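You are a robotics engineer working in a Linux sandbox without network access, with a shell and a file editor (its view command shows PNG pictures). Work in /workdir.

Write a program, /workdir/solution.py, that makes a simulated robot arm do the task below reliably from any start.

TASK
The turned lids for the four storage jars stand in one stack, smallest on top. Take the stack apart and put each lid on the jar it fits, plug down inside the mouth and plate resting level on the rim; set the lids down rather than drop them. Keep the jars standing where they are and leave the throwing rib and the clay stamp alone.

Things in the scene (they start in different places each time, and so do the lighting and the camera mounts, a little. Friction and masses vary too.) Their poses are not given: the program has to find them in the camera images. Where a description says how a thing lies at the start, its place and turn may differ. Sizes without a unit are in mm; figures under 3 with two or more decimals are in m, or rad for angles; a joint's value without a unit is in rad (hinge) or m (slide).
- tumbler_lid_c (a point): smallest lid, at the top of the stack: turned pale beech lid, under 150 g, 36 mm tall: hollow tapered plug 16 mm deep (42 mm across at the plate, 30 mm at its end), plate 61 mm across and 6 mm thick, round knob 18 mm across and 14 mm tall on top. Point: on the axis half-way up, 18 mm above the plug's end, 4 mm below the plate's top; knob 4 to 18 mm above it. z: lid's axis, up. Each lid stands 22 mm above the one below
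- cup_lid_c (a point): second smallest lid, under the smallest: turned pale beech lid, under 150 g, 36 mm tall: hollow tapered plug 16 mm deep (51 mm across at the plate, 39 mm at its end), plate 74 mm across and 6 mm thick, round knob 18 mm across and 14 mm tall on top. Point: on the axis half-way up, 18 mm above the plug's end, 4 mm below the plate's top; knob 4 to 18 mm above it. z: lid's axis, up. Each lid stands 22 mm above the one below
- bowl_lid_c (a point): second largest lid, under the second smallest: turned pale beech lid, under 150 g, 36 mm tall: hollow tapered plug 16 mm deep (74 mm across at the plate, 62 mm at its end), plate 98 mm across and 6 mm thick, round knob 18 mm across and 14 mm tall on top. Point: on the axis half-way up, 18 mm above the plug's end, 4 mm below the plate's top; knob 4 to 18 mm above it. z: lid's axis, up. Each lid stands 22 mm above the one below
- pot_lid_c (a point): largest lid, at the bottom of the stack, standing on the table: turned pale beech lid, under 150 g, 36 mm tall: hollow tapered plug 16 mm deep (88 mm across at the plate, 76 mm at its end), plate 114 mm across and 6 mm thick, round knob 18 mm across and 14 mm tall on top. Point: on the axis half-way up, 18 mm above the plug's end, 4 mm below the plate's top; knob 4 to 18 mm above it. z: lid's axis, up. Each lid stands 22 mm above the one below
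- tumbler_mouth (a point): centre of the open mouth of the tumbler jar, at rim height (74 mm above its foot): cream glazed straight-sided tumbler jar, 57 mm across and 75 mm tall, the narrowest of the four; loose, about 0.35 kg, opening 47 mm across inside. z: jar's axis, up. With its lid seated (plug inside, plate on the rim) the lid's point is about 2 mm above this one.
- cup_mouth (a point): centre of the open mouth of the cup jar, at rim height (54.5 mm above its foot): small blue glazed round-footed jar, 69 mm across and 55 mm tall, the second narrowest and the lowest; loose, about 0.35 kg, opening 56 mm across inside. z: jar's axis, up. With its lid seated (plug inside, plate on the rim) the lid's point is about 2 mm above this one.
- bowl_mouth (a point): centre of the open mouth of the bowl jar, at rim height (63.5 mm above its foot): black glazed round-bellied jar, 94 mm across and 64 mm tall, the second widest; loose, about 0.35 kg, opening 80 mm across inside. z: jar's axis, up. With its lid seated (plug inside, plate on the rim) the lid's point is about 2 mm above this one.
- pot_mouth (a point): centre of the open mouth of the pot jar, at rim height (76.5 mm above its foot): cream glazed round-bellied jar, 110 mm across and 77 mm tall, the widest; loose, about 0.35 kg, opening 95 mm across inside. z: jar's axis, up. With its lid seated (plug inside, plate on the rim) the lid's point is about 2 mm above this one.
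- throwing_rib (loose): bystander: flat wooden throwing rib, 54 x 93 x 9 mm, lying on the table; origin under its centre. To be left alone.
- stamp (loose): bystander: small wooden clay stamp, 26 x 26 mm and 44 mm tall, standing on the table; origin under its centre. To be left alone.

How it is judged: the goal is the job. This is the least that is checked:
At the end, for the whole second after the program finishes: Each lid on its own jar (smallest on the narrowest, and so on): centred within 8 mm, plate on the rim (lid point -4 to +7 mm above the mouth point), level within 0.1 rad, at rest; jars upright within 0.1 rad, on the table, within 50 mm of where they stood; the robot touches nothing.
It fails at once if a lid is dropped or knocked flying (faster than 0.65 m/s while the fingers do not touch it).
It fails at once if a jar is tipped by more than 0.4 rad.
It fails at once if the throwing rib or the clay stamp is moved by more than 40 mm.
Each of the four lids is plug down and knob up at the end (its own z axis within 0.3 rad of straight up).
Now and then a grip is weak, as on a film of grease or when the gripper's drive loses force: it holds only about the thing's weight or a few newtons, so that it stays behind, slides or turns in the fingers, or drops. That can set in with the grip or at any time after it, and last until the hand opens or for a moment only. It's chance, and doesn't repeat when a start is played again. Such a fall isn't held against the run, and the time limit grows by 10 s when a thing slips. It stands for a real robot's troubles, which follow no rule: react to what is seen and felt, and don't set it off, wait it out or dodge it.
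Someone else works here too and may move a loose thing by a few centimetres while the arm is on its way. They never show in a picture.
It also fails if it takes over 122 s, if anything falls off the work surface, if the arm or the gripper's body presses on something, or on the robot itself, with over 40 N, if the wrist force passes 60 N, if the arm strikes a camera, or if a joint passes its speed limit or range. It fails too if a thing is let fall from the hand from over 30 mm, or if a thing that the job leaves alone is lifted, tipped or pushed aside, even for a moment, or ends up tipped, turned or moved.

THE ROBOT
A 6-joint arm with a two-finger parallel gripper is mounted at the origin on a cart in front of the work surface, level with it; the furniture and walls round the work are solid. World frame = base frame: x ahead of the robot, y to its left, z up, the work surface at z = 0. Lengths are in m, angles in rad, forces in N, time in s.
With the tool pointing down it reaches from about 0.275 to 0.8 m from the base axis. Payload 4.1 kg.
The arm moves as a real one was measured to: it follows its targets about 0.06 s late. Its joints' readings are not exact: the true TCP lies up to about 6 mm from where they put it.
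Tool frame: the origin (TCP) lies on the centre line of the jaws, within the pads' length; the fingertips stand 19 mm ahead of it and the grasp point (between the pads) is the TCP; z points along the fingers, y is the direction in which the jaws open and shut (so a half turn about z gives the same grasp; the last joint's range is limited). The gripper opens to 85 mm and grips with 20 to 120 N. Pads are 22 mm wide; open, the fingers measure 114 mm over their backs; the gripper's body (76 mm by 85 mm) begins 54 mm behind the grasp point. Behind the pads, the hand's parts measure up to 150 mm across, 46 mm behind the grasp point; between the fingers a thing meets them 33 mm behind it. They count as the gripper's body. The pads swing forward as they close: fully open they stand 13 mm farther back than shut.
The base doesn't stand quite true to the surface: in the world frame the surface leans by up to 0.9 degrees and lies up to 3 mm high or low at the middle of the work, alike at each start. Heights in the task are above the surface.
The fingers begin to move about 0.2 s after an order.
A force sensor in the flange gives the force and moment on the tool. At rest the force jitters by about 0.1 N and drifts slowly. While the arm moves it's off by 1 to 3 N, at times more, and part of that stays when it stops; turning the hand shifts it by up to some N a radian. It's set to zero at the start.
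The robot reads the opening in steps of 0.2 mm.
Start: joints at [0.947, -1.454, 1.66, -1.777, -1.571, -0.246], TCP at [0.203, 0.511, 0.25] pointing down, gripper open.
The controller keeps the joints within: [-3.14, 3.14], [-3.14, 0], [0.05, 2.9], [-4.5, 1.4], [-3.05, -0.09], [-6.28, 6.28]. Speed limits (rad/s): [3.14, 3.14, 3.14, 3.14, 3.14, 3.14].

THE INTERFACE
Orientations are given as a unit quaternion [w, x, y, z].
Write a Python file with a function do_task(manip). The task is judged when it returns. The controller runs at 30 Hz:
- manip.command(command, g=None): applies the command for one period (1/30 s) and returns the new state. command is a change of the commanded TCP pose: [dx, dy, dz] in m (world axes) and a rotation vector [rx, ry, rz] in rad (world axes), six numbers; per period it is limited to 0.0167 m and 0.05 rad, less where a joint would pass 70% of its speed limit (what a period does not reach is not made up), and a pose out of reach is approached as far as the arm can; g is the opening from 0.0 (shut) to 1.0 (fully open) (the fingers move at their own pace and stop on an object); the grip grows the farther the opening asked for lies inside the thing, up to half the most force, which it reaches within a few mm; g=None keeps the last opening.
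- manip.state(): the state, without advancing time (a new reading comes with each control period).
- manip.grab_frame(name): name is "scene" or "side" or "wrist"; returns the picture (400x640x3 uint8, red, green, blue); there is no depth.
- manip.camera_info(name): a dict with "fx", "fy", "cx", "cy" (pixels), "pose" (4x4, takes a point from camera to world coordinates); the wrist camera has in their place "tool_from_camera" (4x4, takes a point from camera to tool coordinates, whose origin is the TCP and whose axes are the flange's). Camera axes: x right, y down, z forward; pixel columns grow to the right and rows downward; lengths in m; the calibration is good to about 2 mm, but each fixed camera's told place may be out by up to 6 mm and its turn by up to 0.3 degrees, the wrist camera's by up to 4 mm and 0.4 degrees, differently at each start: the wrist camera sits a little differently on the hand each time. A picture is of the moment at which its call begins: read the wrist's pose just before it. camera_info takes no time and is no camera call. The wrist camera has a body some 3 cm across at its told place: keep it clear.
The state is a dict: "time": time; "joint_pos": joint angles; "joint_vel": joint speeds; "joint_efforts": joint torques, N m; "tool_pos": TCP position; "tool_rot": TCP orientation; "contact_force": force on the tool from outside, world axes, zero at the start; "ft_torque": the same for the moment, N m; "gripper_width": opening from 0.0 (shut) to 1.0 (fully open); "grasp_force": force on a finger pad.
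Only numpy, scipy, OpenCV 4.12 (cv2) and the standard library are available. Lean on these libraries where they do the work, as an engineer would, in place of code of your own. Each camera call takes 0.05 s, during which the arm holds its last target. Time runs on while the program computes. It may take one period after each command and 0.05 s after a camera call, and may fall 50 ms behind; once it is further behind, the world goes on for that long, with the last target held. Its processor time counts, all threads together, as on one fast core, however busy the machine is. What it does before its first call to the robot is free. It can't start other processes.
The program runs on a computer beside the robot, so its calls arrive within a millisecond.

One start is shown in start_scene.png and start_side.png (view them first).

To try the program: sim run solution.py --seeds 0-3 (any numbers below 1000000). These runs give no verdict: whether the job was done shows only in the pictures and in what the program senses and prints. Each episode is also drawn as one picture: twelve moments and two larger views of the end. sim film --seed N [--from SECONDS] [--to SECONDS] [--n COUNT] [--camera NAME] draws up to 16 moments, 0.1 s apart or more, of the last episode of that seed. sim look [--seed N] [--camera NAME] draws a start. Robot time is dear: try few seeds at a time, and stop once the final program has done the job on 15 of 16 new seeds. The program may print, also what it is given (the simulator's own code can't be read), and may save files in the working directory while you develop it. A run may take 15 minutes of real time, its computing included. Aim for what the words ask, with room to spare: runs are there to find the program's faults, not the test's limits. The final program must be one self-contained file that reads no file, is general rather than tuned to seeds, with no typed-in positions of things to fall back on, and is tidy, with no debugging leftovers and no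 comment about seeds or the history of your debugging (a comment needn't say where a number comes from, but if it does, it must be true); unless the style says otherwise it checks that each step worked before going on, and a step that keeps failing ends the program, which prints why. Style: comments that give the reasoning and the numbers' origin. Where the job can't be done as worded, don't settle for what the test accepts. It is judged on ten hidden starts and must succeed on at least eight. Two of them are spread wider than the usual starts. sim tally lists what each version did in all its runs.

View /workdir/start_scene.png

View /workdir/start_side.png

```bash
cd /workdir; ls -la; sim --help; nproc; python3 -c "import cv2, scipy; print(cv2.__version__, scipy.__version__)"
```

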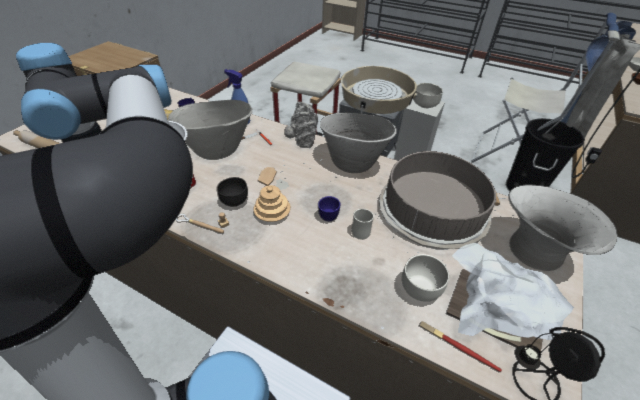

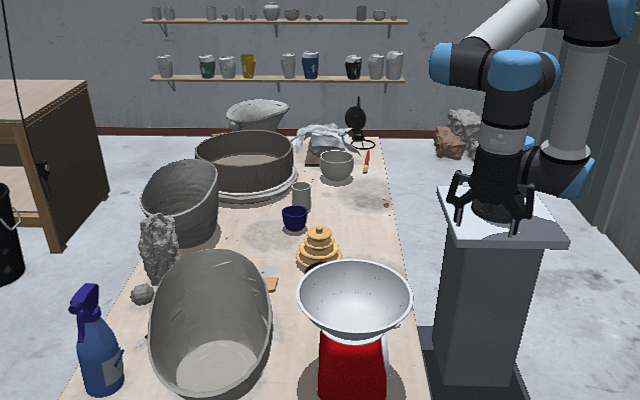

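```text
total 796
drwxr-xr-x  3 agent agent   4096 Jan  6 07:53 .
drwxr-xr-x 23 root  root    4096 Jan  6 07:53 ..
drwxr-xr-x  2 agent agent   4096 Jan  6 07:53 pics
-rw-r--r--  1 agent agent 386056 Jan  1  1970 start_scene.png
-rw-r--r--  1 agent agent 411129 Jan  1  1970 start_side.png
usage: sim [-h] {run,look,film,tally} ...

positional arguments:
  {run,look,film,tally}

options:
  -h, --help            show this help message and exit
4
4.12.0 1.16.1
```

```bash
cd /workdir; sim run --help; sim look --help; sim film --help; ls pics; for s in 1 2 3 4 5 6; do sim look --seed $s --camera scene; done; sim look --seed 1 --camera wrist; ls pics
```

```text
usage: sim run [-h] [--seeds SEEDS] [--film] program

positional arguments:
  program

options:
  -h, --help     show this help message and exit
  --seeds SEEDS
  --film
usage: sim look [-h] [--seed SEED] [--camera CAMERA]

options:
  -h, --help       show this help message and exit
  --seed SEED
  --camera CAMERA
usage: sim film [-h] [--seed SEED] [--from START] [--to STOP] [--n N]
                [--camera CAMERA]

options:
  -h, --help       show this help message and exit
  --seed SEED
  --from START
  --to STOP
  --n N
  --camera CAMERA
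picture: /workdir/pics/look_1.png
picture: /workdir/pics/look_2.png
picture: /workdir/pics/look_3.png
picture: /workdir/pics/look_4.png
picture: /workdir/pics/look_5.png
picture: /workdir/pics/look_6.png
picture: /workdir/pics/look_7.png
look_1.png
look_2.png
look_3.png
look_4.png
look_5.png
look_6.png
look_7.png
```

```bash
cd /workdir; python3 -c "
import cv2,numpy as np
I=[cv2.imread(f'pics/look_{i}.png') for i in range(1,8)]
print([i.shape for i in I])
cv2.imwrite('m.png',np.vstack([np.hstack(I[0:2]),np.hstack(I[2:4]),np.hstack(I[4:6])]))"
```

View /workdir/m.png

View /workdir/pics/look_7.png

```text
[(400, 640, 3), (400, 640, 3), (400, 640, 3), (400, 640, 3), (400, 640, 3), (400, 640, 3), (400, 640, 3)]
```

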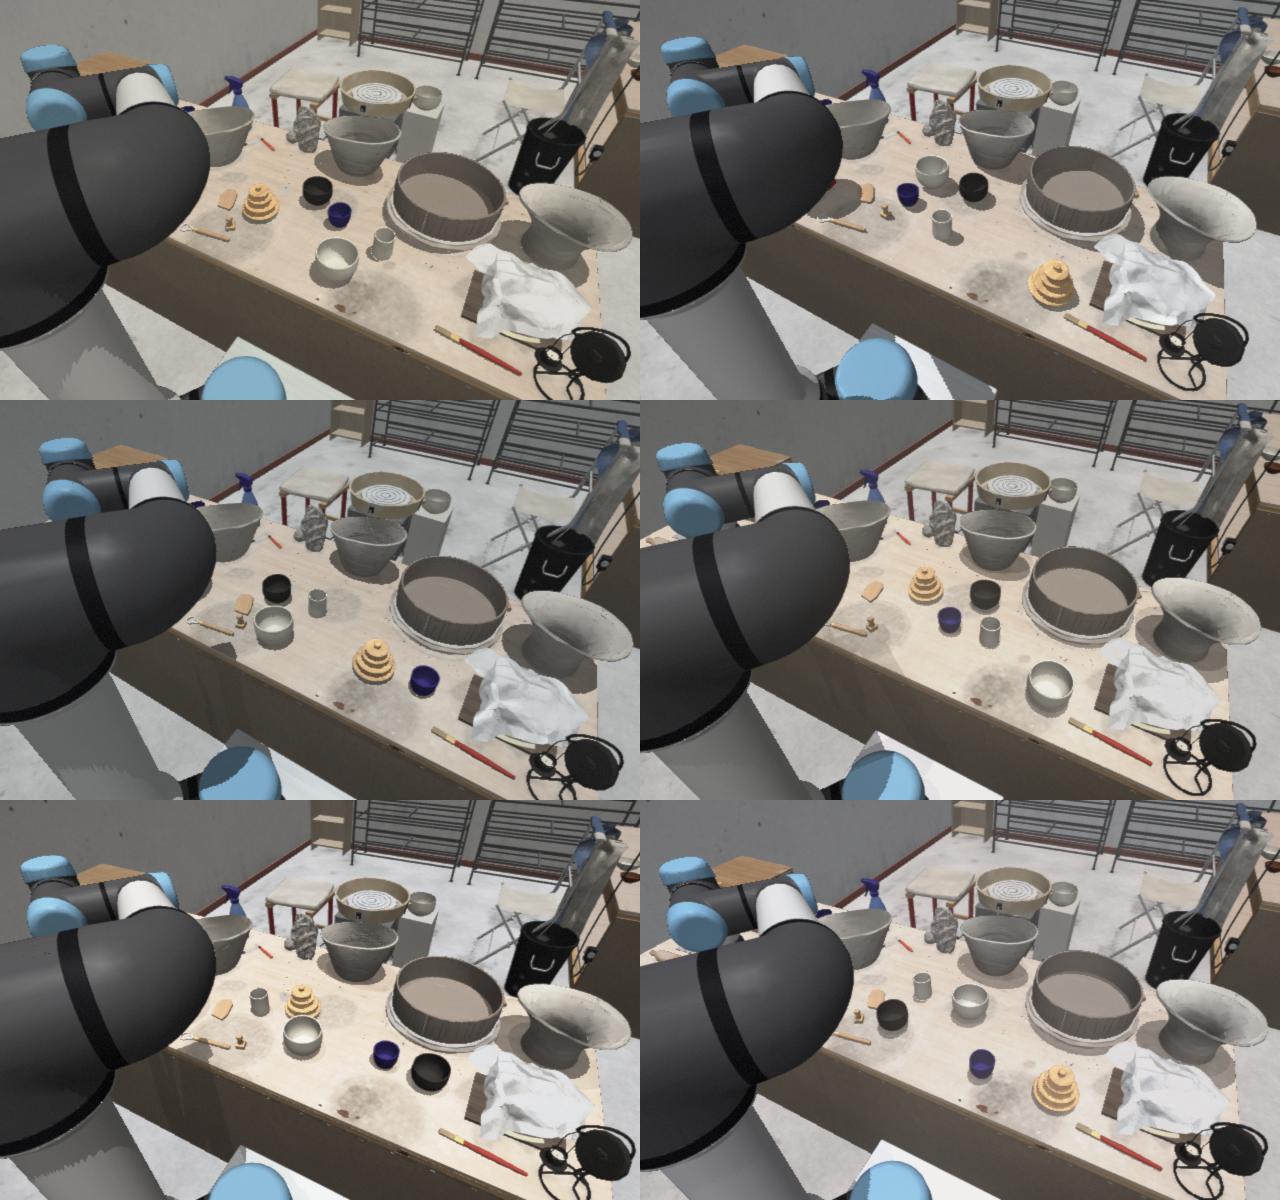

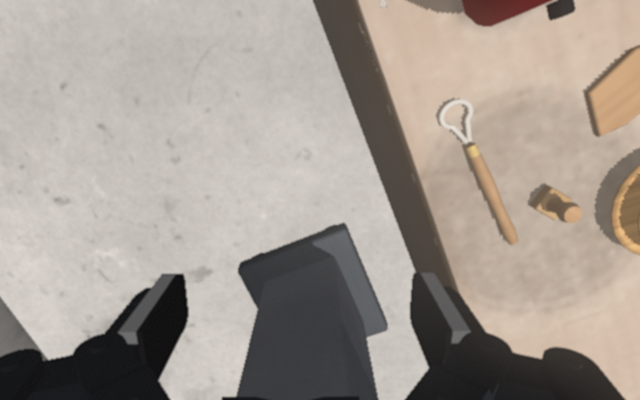

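```bash
cd /workdir; mkdir -p d; cat > p0.py <<'E'
import numpy as np
def do_task(m):
    np.set_printoptions(precision=4,suppress=True)
    print(m.state())
    for c in ("scene","side","wrist"): print(c,m.camera_info(c))
E
sim run p0.py --seeds 1
```

```text
seed 1: ran (1.3 s)
  peaks (forces smoothed over 0.04 s; joint_speed as a share of its limit): {'wrist_N': 0.02, 'joint_speed': 0.0}
  printed:
    {'time': 0.0, 'joint_pos': array([ 0.9469, -1.4535,  1.66  , -1.7773, -1.5708, -0.2461]), 'joint_vel': array([-0.0008,  0.0006, -0.0027,  0.0004,  0.0037,  0.0027]), 'joint_efforts': array([  0.4424, -28.3489, -22.6075,  -2.5072,   0.0209,   0.0043]), 'tool_pos': array([0.2029, 0.5112, 0.2503]), 'tool_rot': array([-0.    ,  0.8273,  0.5617,  0.    ]), 'contact_force': array([0., 0., 0.]), 'ft_torque': array([0.0148, 0.0099, 0.0056]), 'grasp_force': 0.0, 'gripper_width': 1.0001405152224825}
    scene {'fx': 363.70687946631017, 'fy': 363.70687946631017, 'cx': 312.6991109856358, 'cy': 200.45479437730557, 'pose': array([[ 0.4641, -0.5878,  0.6626, -0.1369],
           [-0.8858, -0.3083,  0.3469, -0.187 ],
           [ 0.0004, -0.748 , -0.6638,  0.7768],
           [ 0.    ,  0.    ,  0.    ,  1.    ]])}
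    side {'fx': 510.08710668868684, 'fy': 510.08710668868684, 'cx': 315.1782312776782, 'cy': 209.3879667628266, 'pose': array([[-0.9992,  0.0014,  0.0403,  0.4771],
           [-0.0344,  0.4924, -0.8697,  1.3278],
           [-0.021 , -0.8704, -0.4919,  0.737 ],
           [ 0.    ,  0.    ,  0.    ,  1.    ]])}
    wrist {'fx': 384.31279584921685, 'fy': 384.31279584921685, 'cx': 311.2378505652371, 'cy': 198.11294643163157, 'tool_from_camera': array([[ 0.0017, -0.953 , -0.3031,  0.0767],
           [ 1.    ,  0.0011,  0.0023,  0.0023],
           [-0.0018, -0.3031,  0.953 , -0.1215],
           [ 0.    ,  0.    ,  0.    ,  1.    ]])}
1 run
```

```bash
cd /workdir; python3 -c "
import numpy as np
T=np.array([[ 0.4641, -0.5878,  0.6626, -0.1369],[-0.8858, -0.3083,  0.3469, -0.187 ],[ 0.0004, -0.748 , -0.6638,  0.7768]])
def f(u,v,z):
  d=T[:,:3]@[(u-312.7)/363.7,(v-200.5)/363.7,1];return (T[:,3]+d*(z-T[2,3])/d[2]).round(3)
for n,a in dict(stack=(260,186,.1),bowl=(317,186,.064),cup=(339,210,.055),tum=(383,236,.075),pot=(336,254,.077),stamp=(230,228,0),rib=(227,200,0),s2=(412,290,0),p2=(292,166,.077),basin=(440,245,0),basinL=(388,215,0),bowlf=(360,172,0),cloth=(465,300,0),edge=(330,310,0),edge2=(180,240,0),brush=(436,328,0)).items(): print(n,f(*a))"
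cat > p1.py <<'E'
import numpy as np, pickle, time
from scipy.spatial.transform import Rotation as Ro
def RR(q): return Ro.from_quat([q[1],q[2],q[3],q[0]])
def do_task(m):
    s=m.state(); P=[s['tool_pos'].copy(),RR(s['tool_rot'])]
    out=[]
    def go(p,yaw,tilt=0):
        R=Ro.from_euler('z',yaw)*Ro.from_euler('y',-tilt)*Ro.from_euler('x',np.pi)
        d=np.array(p)-P[0]; r=(R*P[1].inv()).as_rotvec()
        n=int(max(np.linalg.norm(d)/0.012,np.linalg.norm(r)/0.035)*1.6)+8
        t=np.linspace(0,1,n+1); w=np.diff(3*t**2-2*t**3)
        for k in w: m.command(np.r_[d*k,r*k])
        P[0]=np.array(p,float);P[1]=R
        for _ in range(8): s=m.command(np.zeros(6))
        print(s['time'],s['tool_pos']-p,s['contact_force'])
    def snap(cs):
        for c in cs:
            s=m.state(); out.append((c,s,m.camera_info(c),m.grab_frame(c)))
    snap(['scene','side'])
    go([0.25,0.45,0.36],1.0)
    go([0.45,0.2,0.38],0.,0.2); snap(['wrist','scene','side'])
    go([0.45,0.0,0.38],0.,0.2); snap(['wrist','scene','side'])
    go([0.45,-0.2,0.38],0.,0.2); snap(['wrist','scene','side'])
    go([0.48,-0.1,0.2],0.); snap(['wrist','scene','side'])
    go([0.48,0.1,0.2],0.); snap(['wrist','scene','side'])
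    pickle.dump(out,open('d/s_%d.pkl'%(time.time()*1000%1e8),'wb'))
E
sim run p1.py --seeds 1-3; ls d
```

```text
stack [0.524 0.333 0.1  ]
bowl [0.641 0.205 0.064]
cup [0.582 0.103 0.055]
tum [ 0.525 -0.048  0.075]
pot [0.411 0.034 0.077]
stamp [0.416 0.379 0.   ]
rib [0.512 0.465 0.   ]
s2 [ 0.454 -0.16   0.   ]
p2 [0.68  0.316 0.077]
basin [ 0.638 -0.188  0.   ]
basinL [ 0.687 -0.018  0.   ]
bowlf [0.85  0.141 0.   ]
cloth [ 0.486 -0.284  0.   ]
edge [ 0.307 -0.002 -0.   ]
edge2 [0.311 0.477 0.   ]
brush [ 0.378 -0.239  0.   ]
seed 1: ran (10.95 s)
  peaks (forces smoothed over 0.04 s; joint_speed as a share of its limit): {'wrist_N': 1.2, 'joint_speed': 0.22}
  printed:
    1.2 [ 1.66960078e-05 -1.56439868e-05  1.43347445e-05] [-0.80583749 -0.10136537 -0.07292622]
    3.2667 [ 1.56584953e-05 -1.41700304e-05  1.62522225e-05] [-5.42858201  0.27513194 -0.42413548]
    4.8167 [-1.24838106e-06 -3.73898209e-05  2.02046062e-05] [-5.42893075  0.47638727 -0.49513343]
    6.3667 [ 3.95863766e-06 -3.01557575e-05 -2.37015430e-06] [-5.9160496   0.07981964 -0.78756443]
    7.95 [ 8.67095213e-06 -2.09954902e-05  5.80315661e-06] [-4.62734868 -0.26107281  0.35164111]
    9.5 [1.39277404e-05 3.87807761e-06 2.39828143e-05] [-4.88196629  0.06463455 -0.22000109]
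seed 2: ran (10.95 s)
  peaks (forces smoothed over 0.04 s; joint_speed as a share of its limit): {'wrist_N': 1.2, 'joint_speed': 0.22}
  printed:
    1.2 [ 2.84695694e-05 -7.49182664e-06  4.80612868e-06] [-0.46499344 -0.41042921  0.11655178]
    3.2667 [ 1.58986945e-05 -2.07071878e-05  1.47317519e-05] [-1.85358697 -1.12236711  0.05275131]
    4.8167 [ 2.79947807e-05 -1.86700670e-05  4.31832371e-06] [-1.39062545 -0.68488006  0.05228822]
    6.3667 [ 1.60728653e-05 -1.73258394e-05  1.02998382e-05] [-1.35504575 -0.90611148 -0.00416805]
    7.95 [ 1.11335021e-05  1.16696649e-05 -4.20375947e-06] [-1.54208013 -1.09273585  0.0526186 ]
    9.5 [2.22386559e-05 2.42610881e-05 1.18409277e-05] [-1.35938568 -1.18637796 -0.1663531 ]
seed 3: ran (10.95 s)
  peaks (forces smoothed over 0.04 s; joint_speed as a share of its limit): {'wrist_N': 1.2, 'joint_speed': 0.22}
  printed:
    1.2 [ 4.12351456e-05 -2.50217454e-05  1.29928662e-05] [ 0.34145439 -0.24455671 -0.59395815]
    3.2667 [ 1.71461398e-05 -2.97780276e-05  7.52725616e-06] [ 0.4149523  -1.41799092 -0.03210043]
    4.8167 [ 6.40248020e-06 -2.17473738e-05 -9.30350013e-06] [ 0.06234861 -1.10159124  0.01558563]
    6.3667 [-1.58193449e-06 -6.52792595e-06  7.57730026e-06] [ 0.23604113 -1.3206651   0.02594861]
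    7.95 [2.34740754e-05 1.84142092e-05 1.70485353e-05] [ 0.07095436 -1.65015365 -0.27796219]
    9.5 [1.82944818e-05 9.68695755e-06 1.38630136e-05] [ 0.11016549 -1.88603645 -0.30017977]
seed 1 drawn, picture: /workdir/pics/film_4_1.png
seed 2 drawn, picture: /workdir/pics/film_4_2.png
seed 3 drawn, picture: /workdir/pics/film_4_3.png
3 run
s_22172859.pkl
s_22173437.pkl
s_22173675.pkl
```

```bash
cd /workdir; python3 -c "
import cv2,numpy as np,pickle,glob
for k,f in enumerate(sorted(glob.glob('d/s_*'))):
  o=pickle.load(open(f,'rb'))
  I=[x[3][...,::-1] for x in o[2:]]
  cv2.imwrite(f'm{k}.png',np.vstack([np.hstack(I[i:i+3]) for i in range(0,15,3)]))"
```

View /workdir/m0.png

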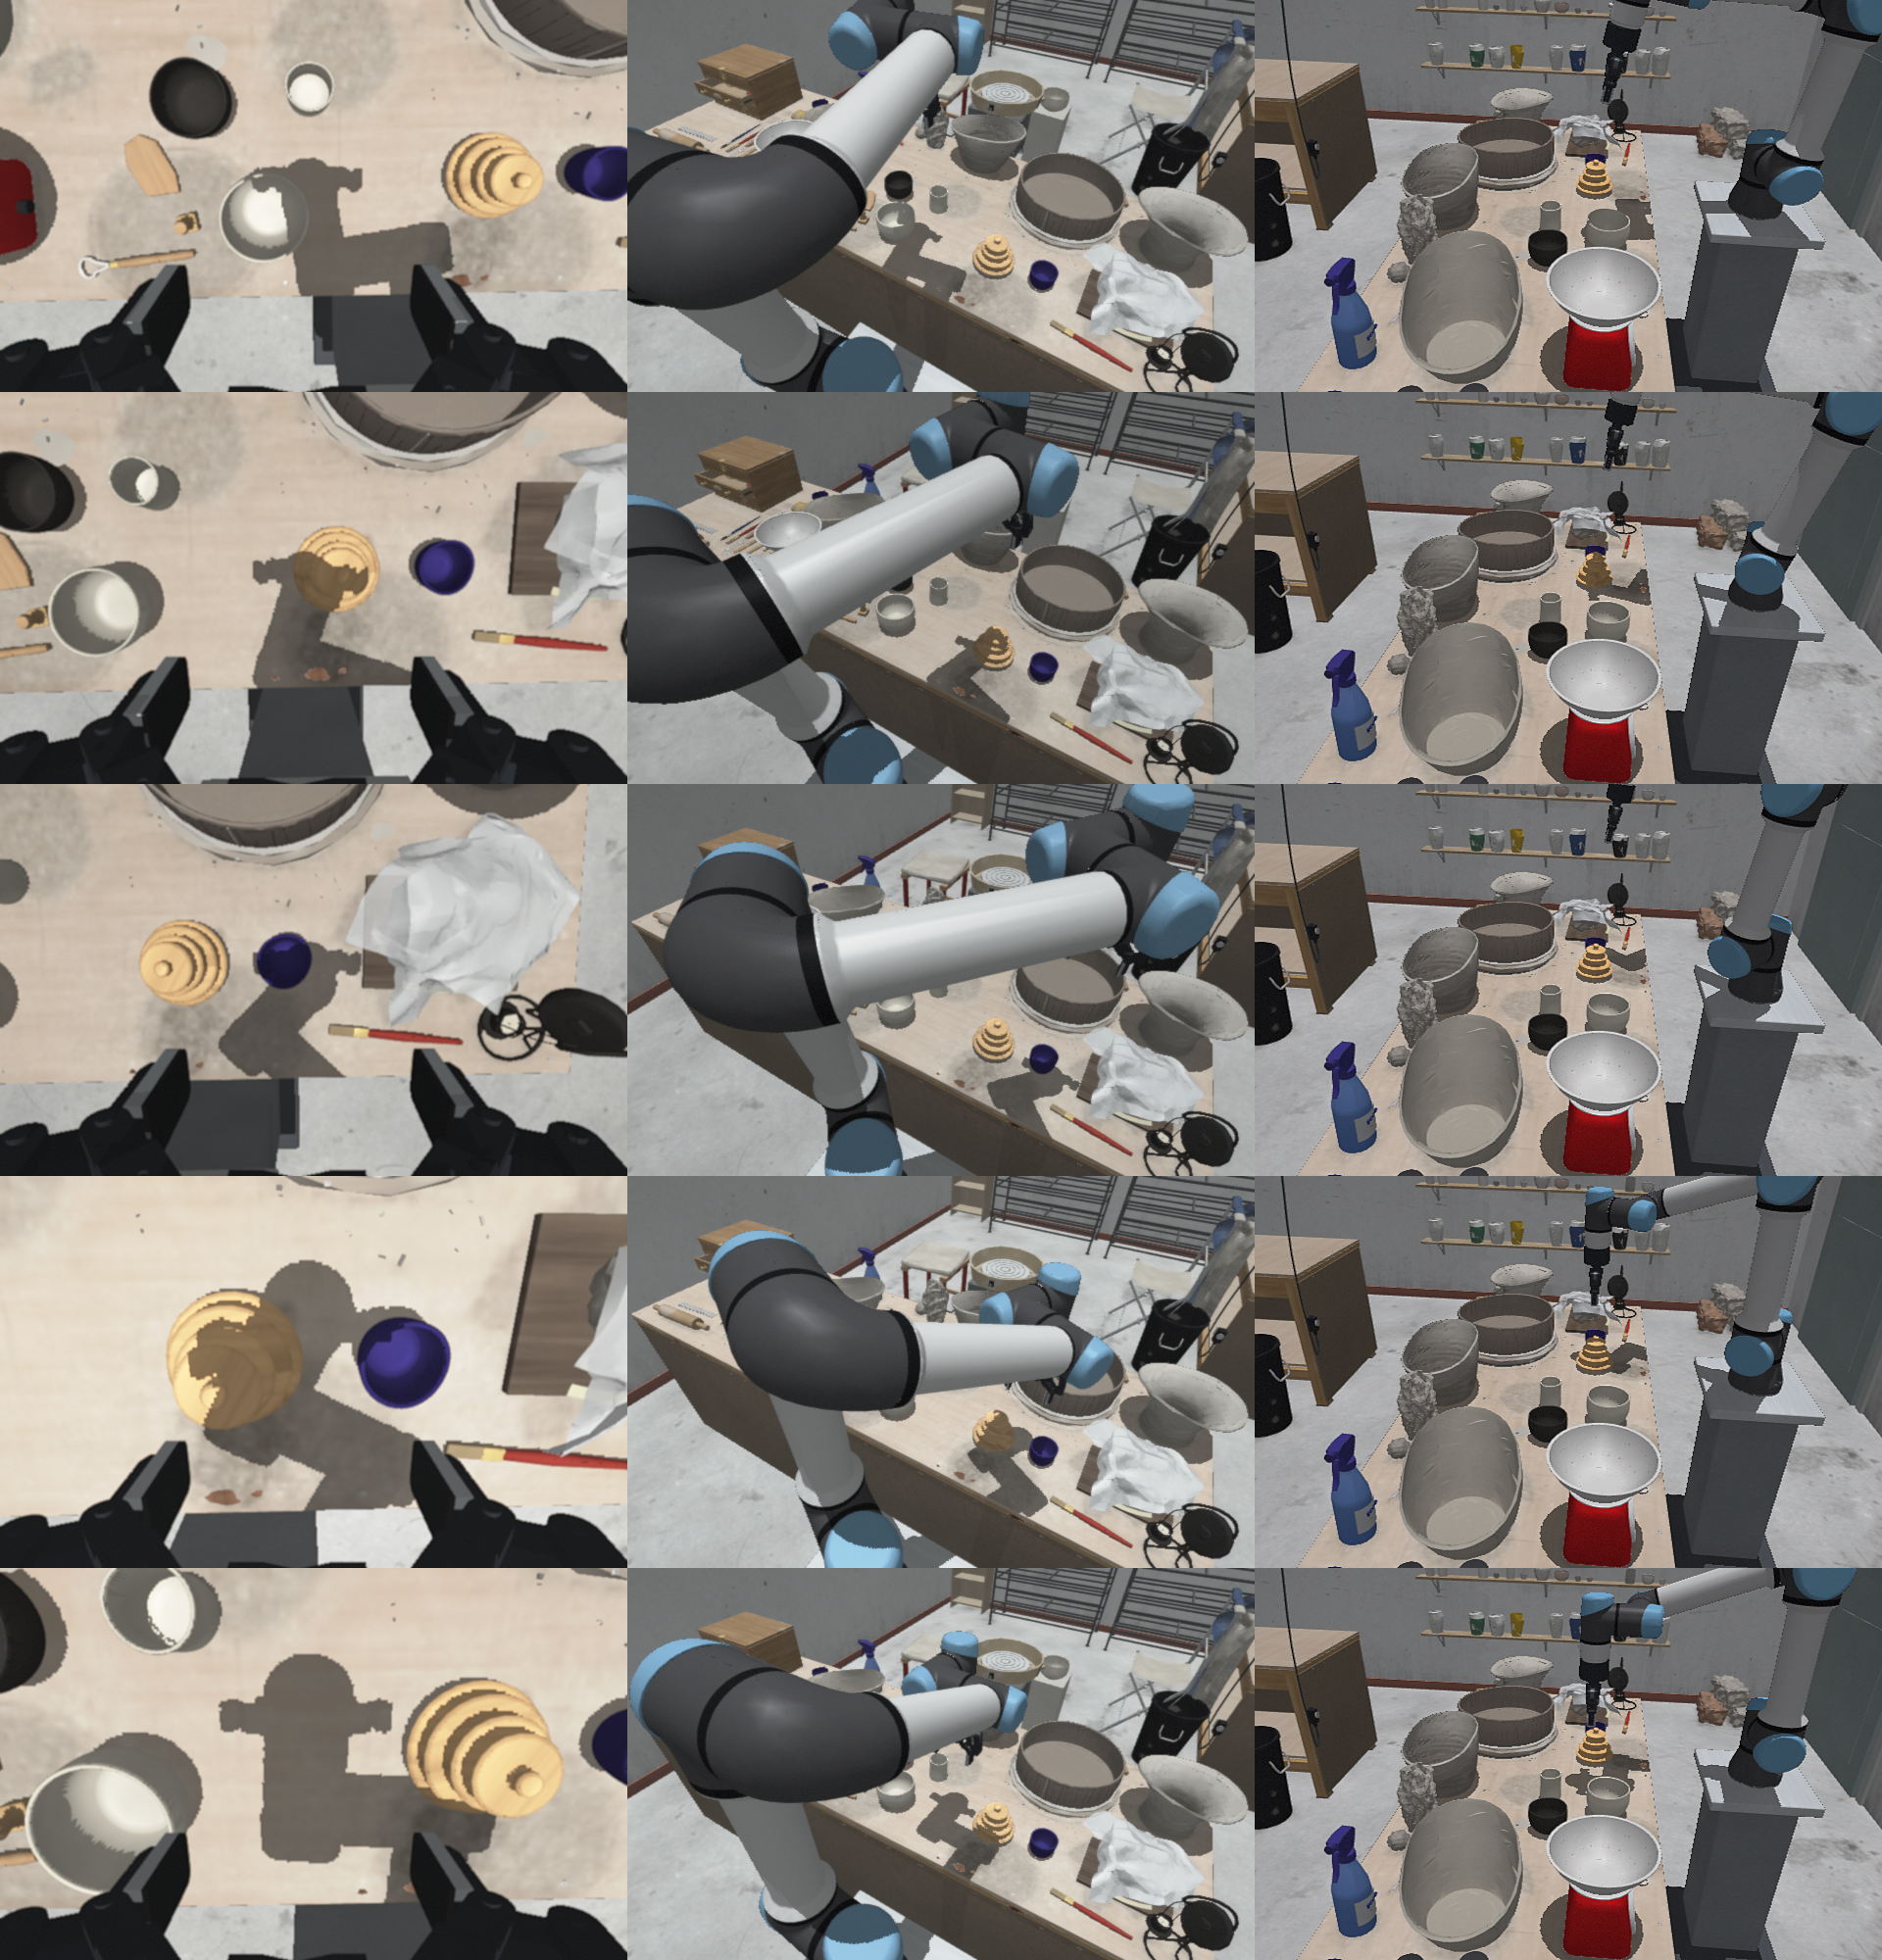

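```bash
cd /workdir; python3 -c "
import cv2,numpy as np,pickle,glob
I=[]
for k,f in enumerate(sorted(glob.glob('d/s_*'))):
  o=pickle.load(open(f,'rb'))
  I.append([x[3][...,::-1] for x in o if x[0]=='wrist'])
cv2.imwrite('m.png',np.vstack([np.hstack([I[0][i],I[1][i],I[2][i]]) for i in (0,1,3,4)]))
cv2.imwrite('m1.png',cv2.resize(I[0][4],None,fx=2.5,fy=2.5,interpolation=cv2.INTER_CUBIC))"
```

View /workdir/m.png

View /workdir/m1.png

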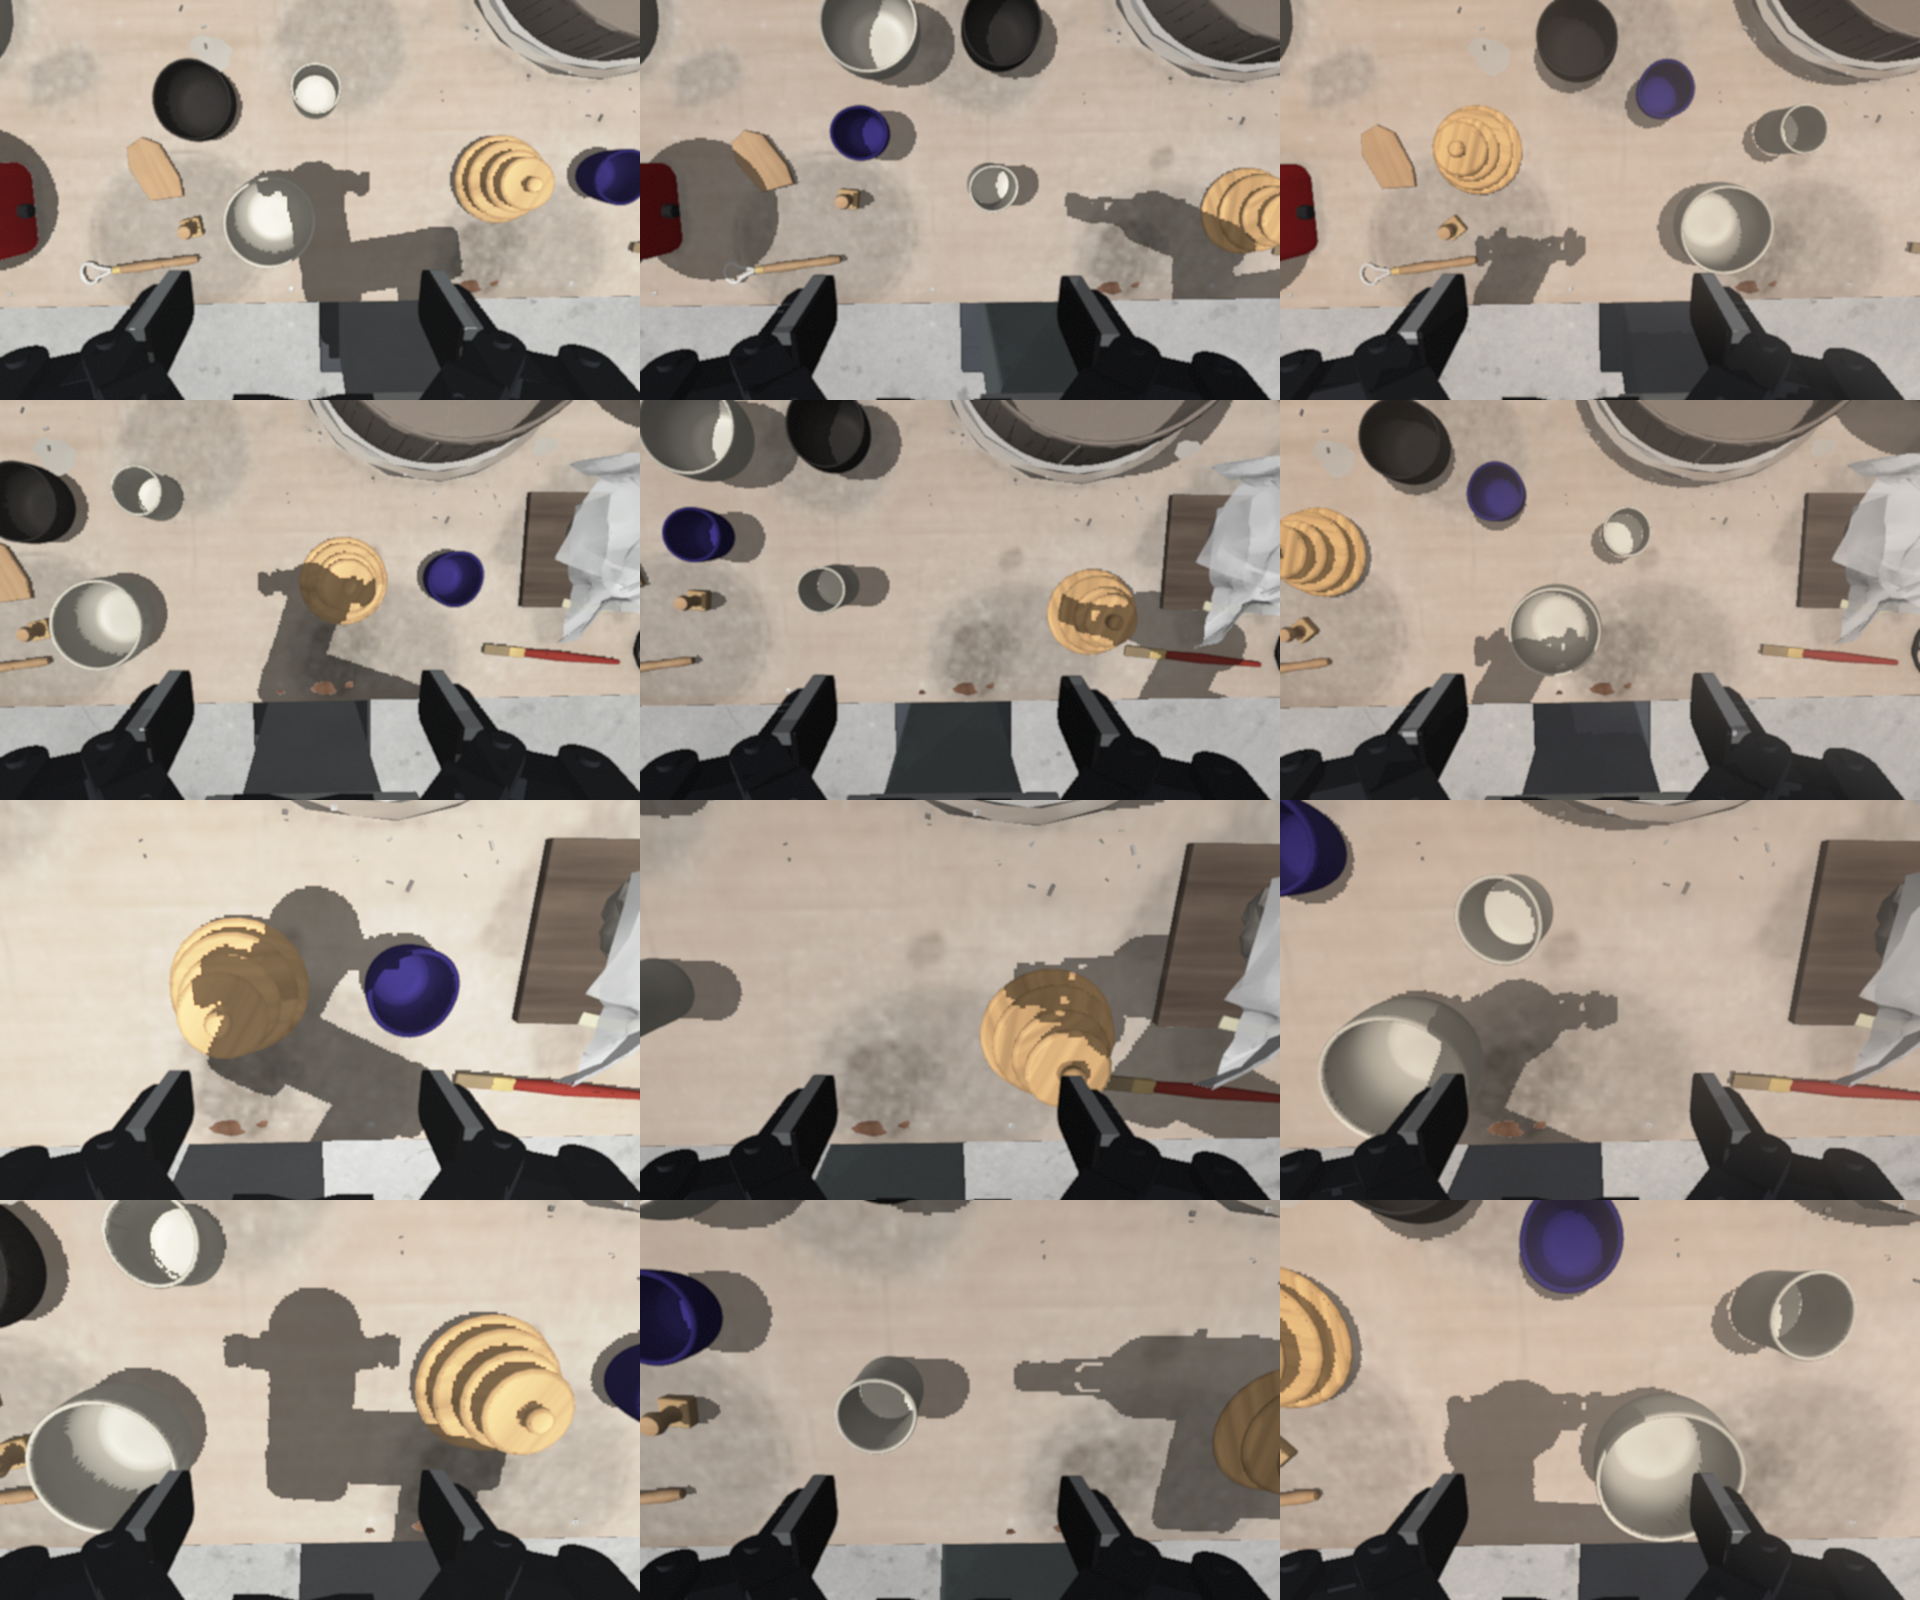

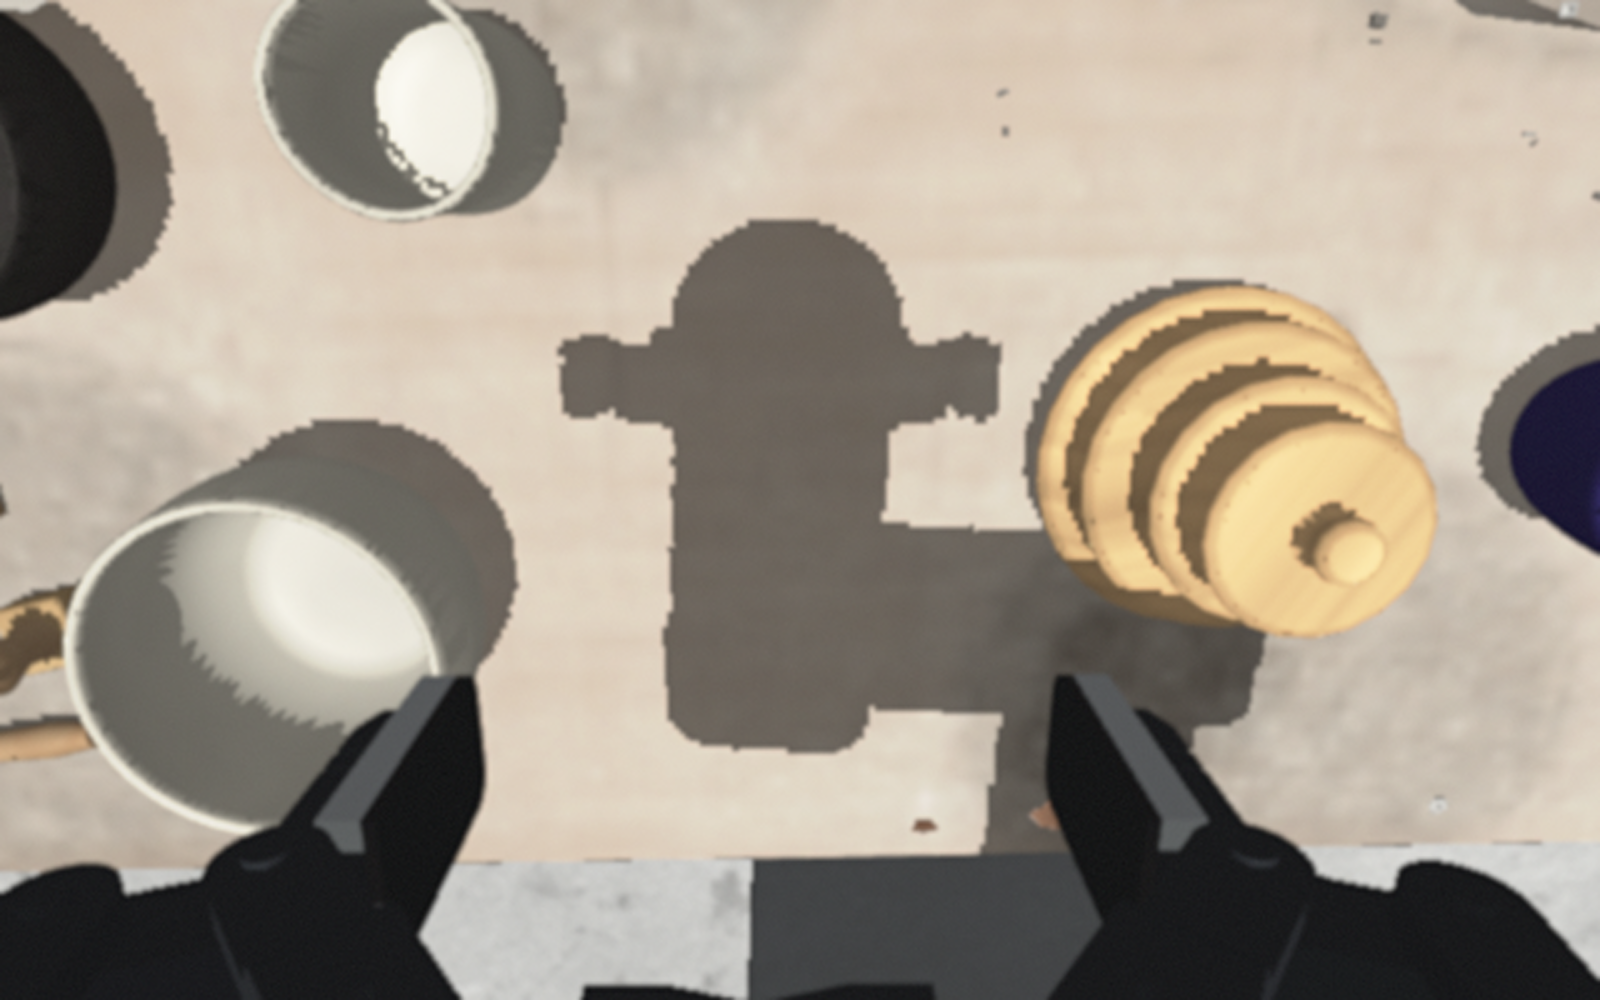

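```bash
cd /workdir; cat > a1.py <<'E'
import cv2,numpy as np,pickle,glob
from scipy.spatial.transform import Rotation as Ro
def pose(c,s,i):
    if c!='wrist': return i['pose']
    T=np.eye(4);q=s['tool_rot'];T[:3,:3]=Ro.from_quat([*q[1:],q[0]]).as_matrix();T[:3,3]=s['tool_pos'];return T@i['tool_from_camera']
rows=[];rows2=[]
for f in sorted(glob.glob('d/s_*')):
    o=pickle.load(open(f,'rb'));r=[];r2=[]
    print([x[2]['tool_from_camera'][:3,3].round(4) for x in o if x[0]=='wrist'][0],[ (x[2]['fx'],x[2]['cx'],x[2]['cy']) for x in o if x[0]=='wrist'][0])
    for c,s,i,im in [x for x in o if x[0]=='wrist'][3:]:
        F=im.astype(np.float32)+4
        r.append(np.clip((np.log(F[...,0]/F[...,2]))*350+30,0,255))
        r2.append(np.clip((3*np.log(F[...,1])-2*np.log(F[...,0])-3)*95,0,255))
    rows.append(np.hstack(r+r2[:1]))
cv2.imwrite('m.png',np.vstack(rows))
o=pickle.load(open(sorted(glob.glob('d/s_*'))[0],'rb'))
c,s,i,im=o[10]; print(c)
im=cv2.resize(im[...,::-1],None,fx=2,fy=2);T=np.linalg.inv(pose(c,s,i))
for x,y in [(.85,.14),(.77,-.18),(.5,.58),(.8,.55),(.5,-.35)]:
  for z in (0,.05,.1,.15,.2):
    p=T@[x,y,z,1];cv2.circle(im,(int(2*(p[0]/p[2]*i['fx']+i['cx'])),int(2*(p[1]/p[2]*i['fy']+i['cy']))),3,(0,0,255),-1)
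cv2.imwrite('m1.png',im)
E
python3 a1.py
```

View /workdir/m.png

View /workdir/m1.png

```text
[ 0.0767  0.0023 -0.1215] (384.31279584921685, 311.2378505652371, 198.11294643163157)
[ 0.0767  0.0023 -0.1215] (384.31279584921685, 311.2378505652371, 198.11294643163157)
[ 0.0767  0.0023 -0.1215] (384.31279584921685, 311.2378505652371, 198.11294643163157)
side
[ WARN:0@0.704] global loadsave.cpp:1063 imwrite_ Unsupported depth image for selected encoder is fallbacked to CV_8U.
```

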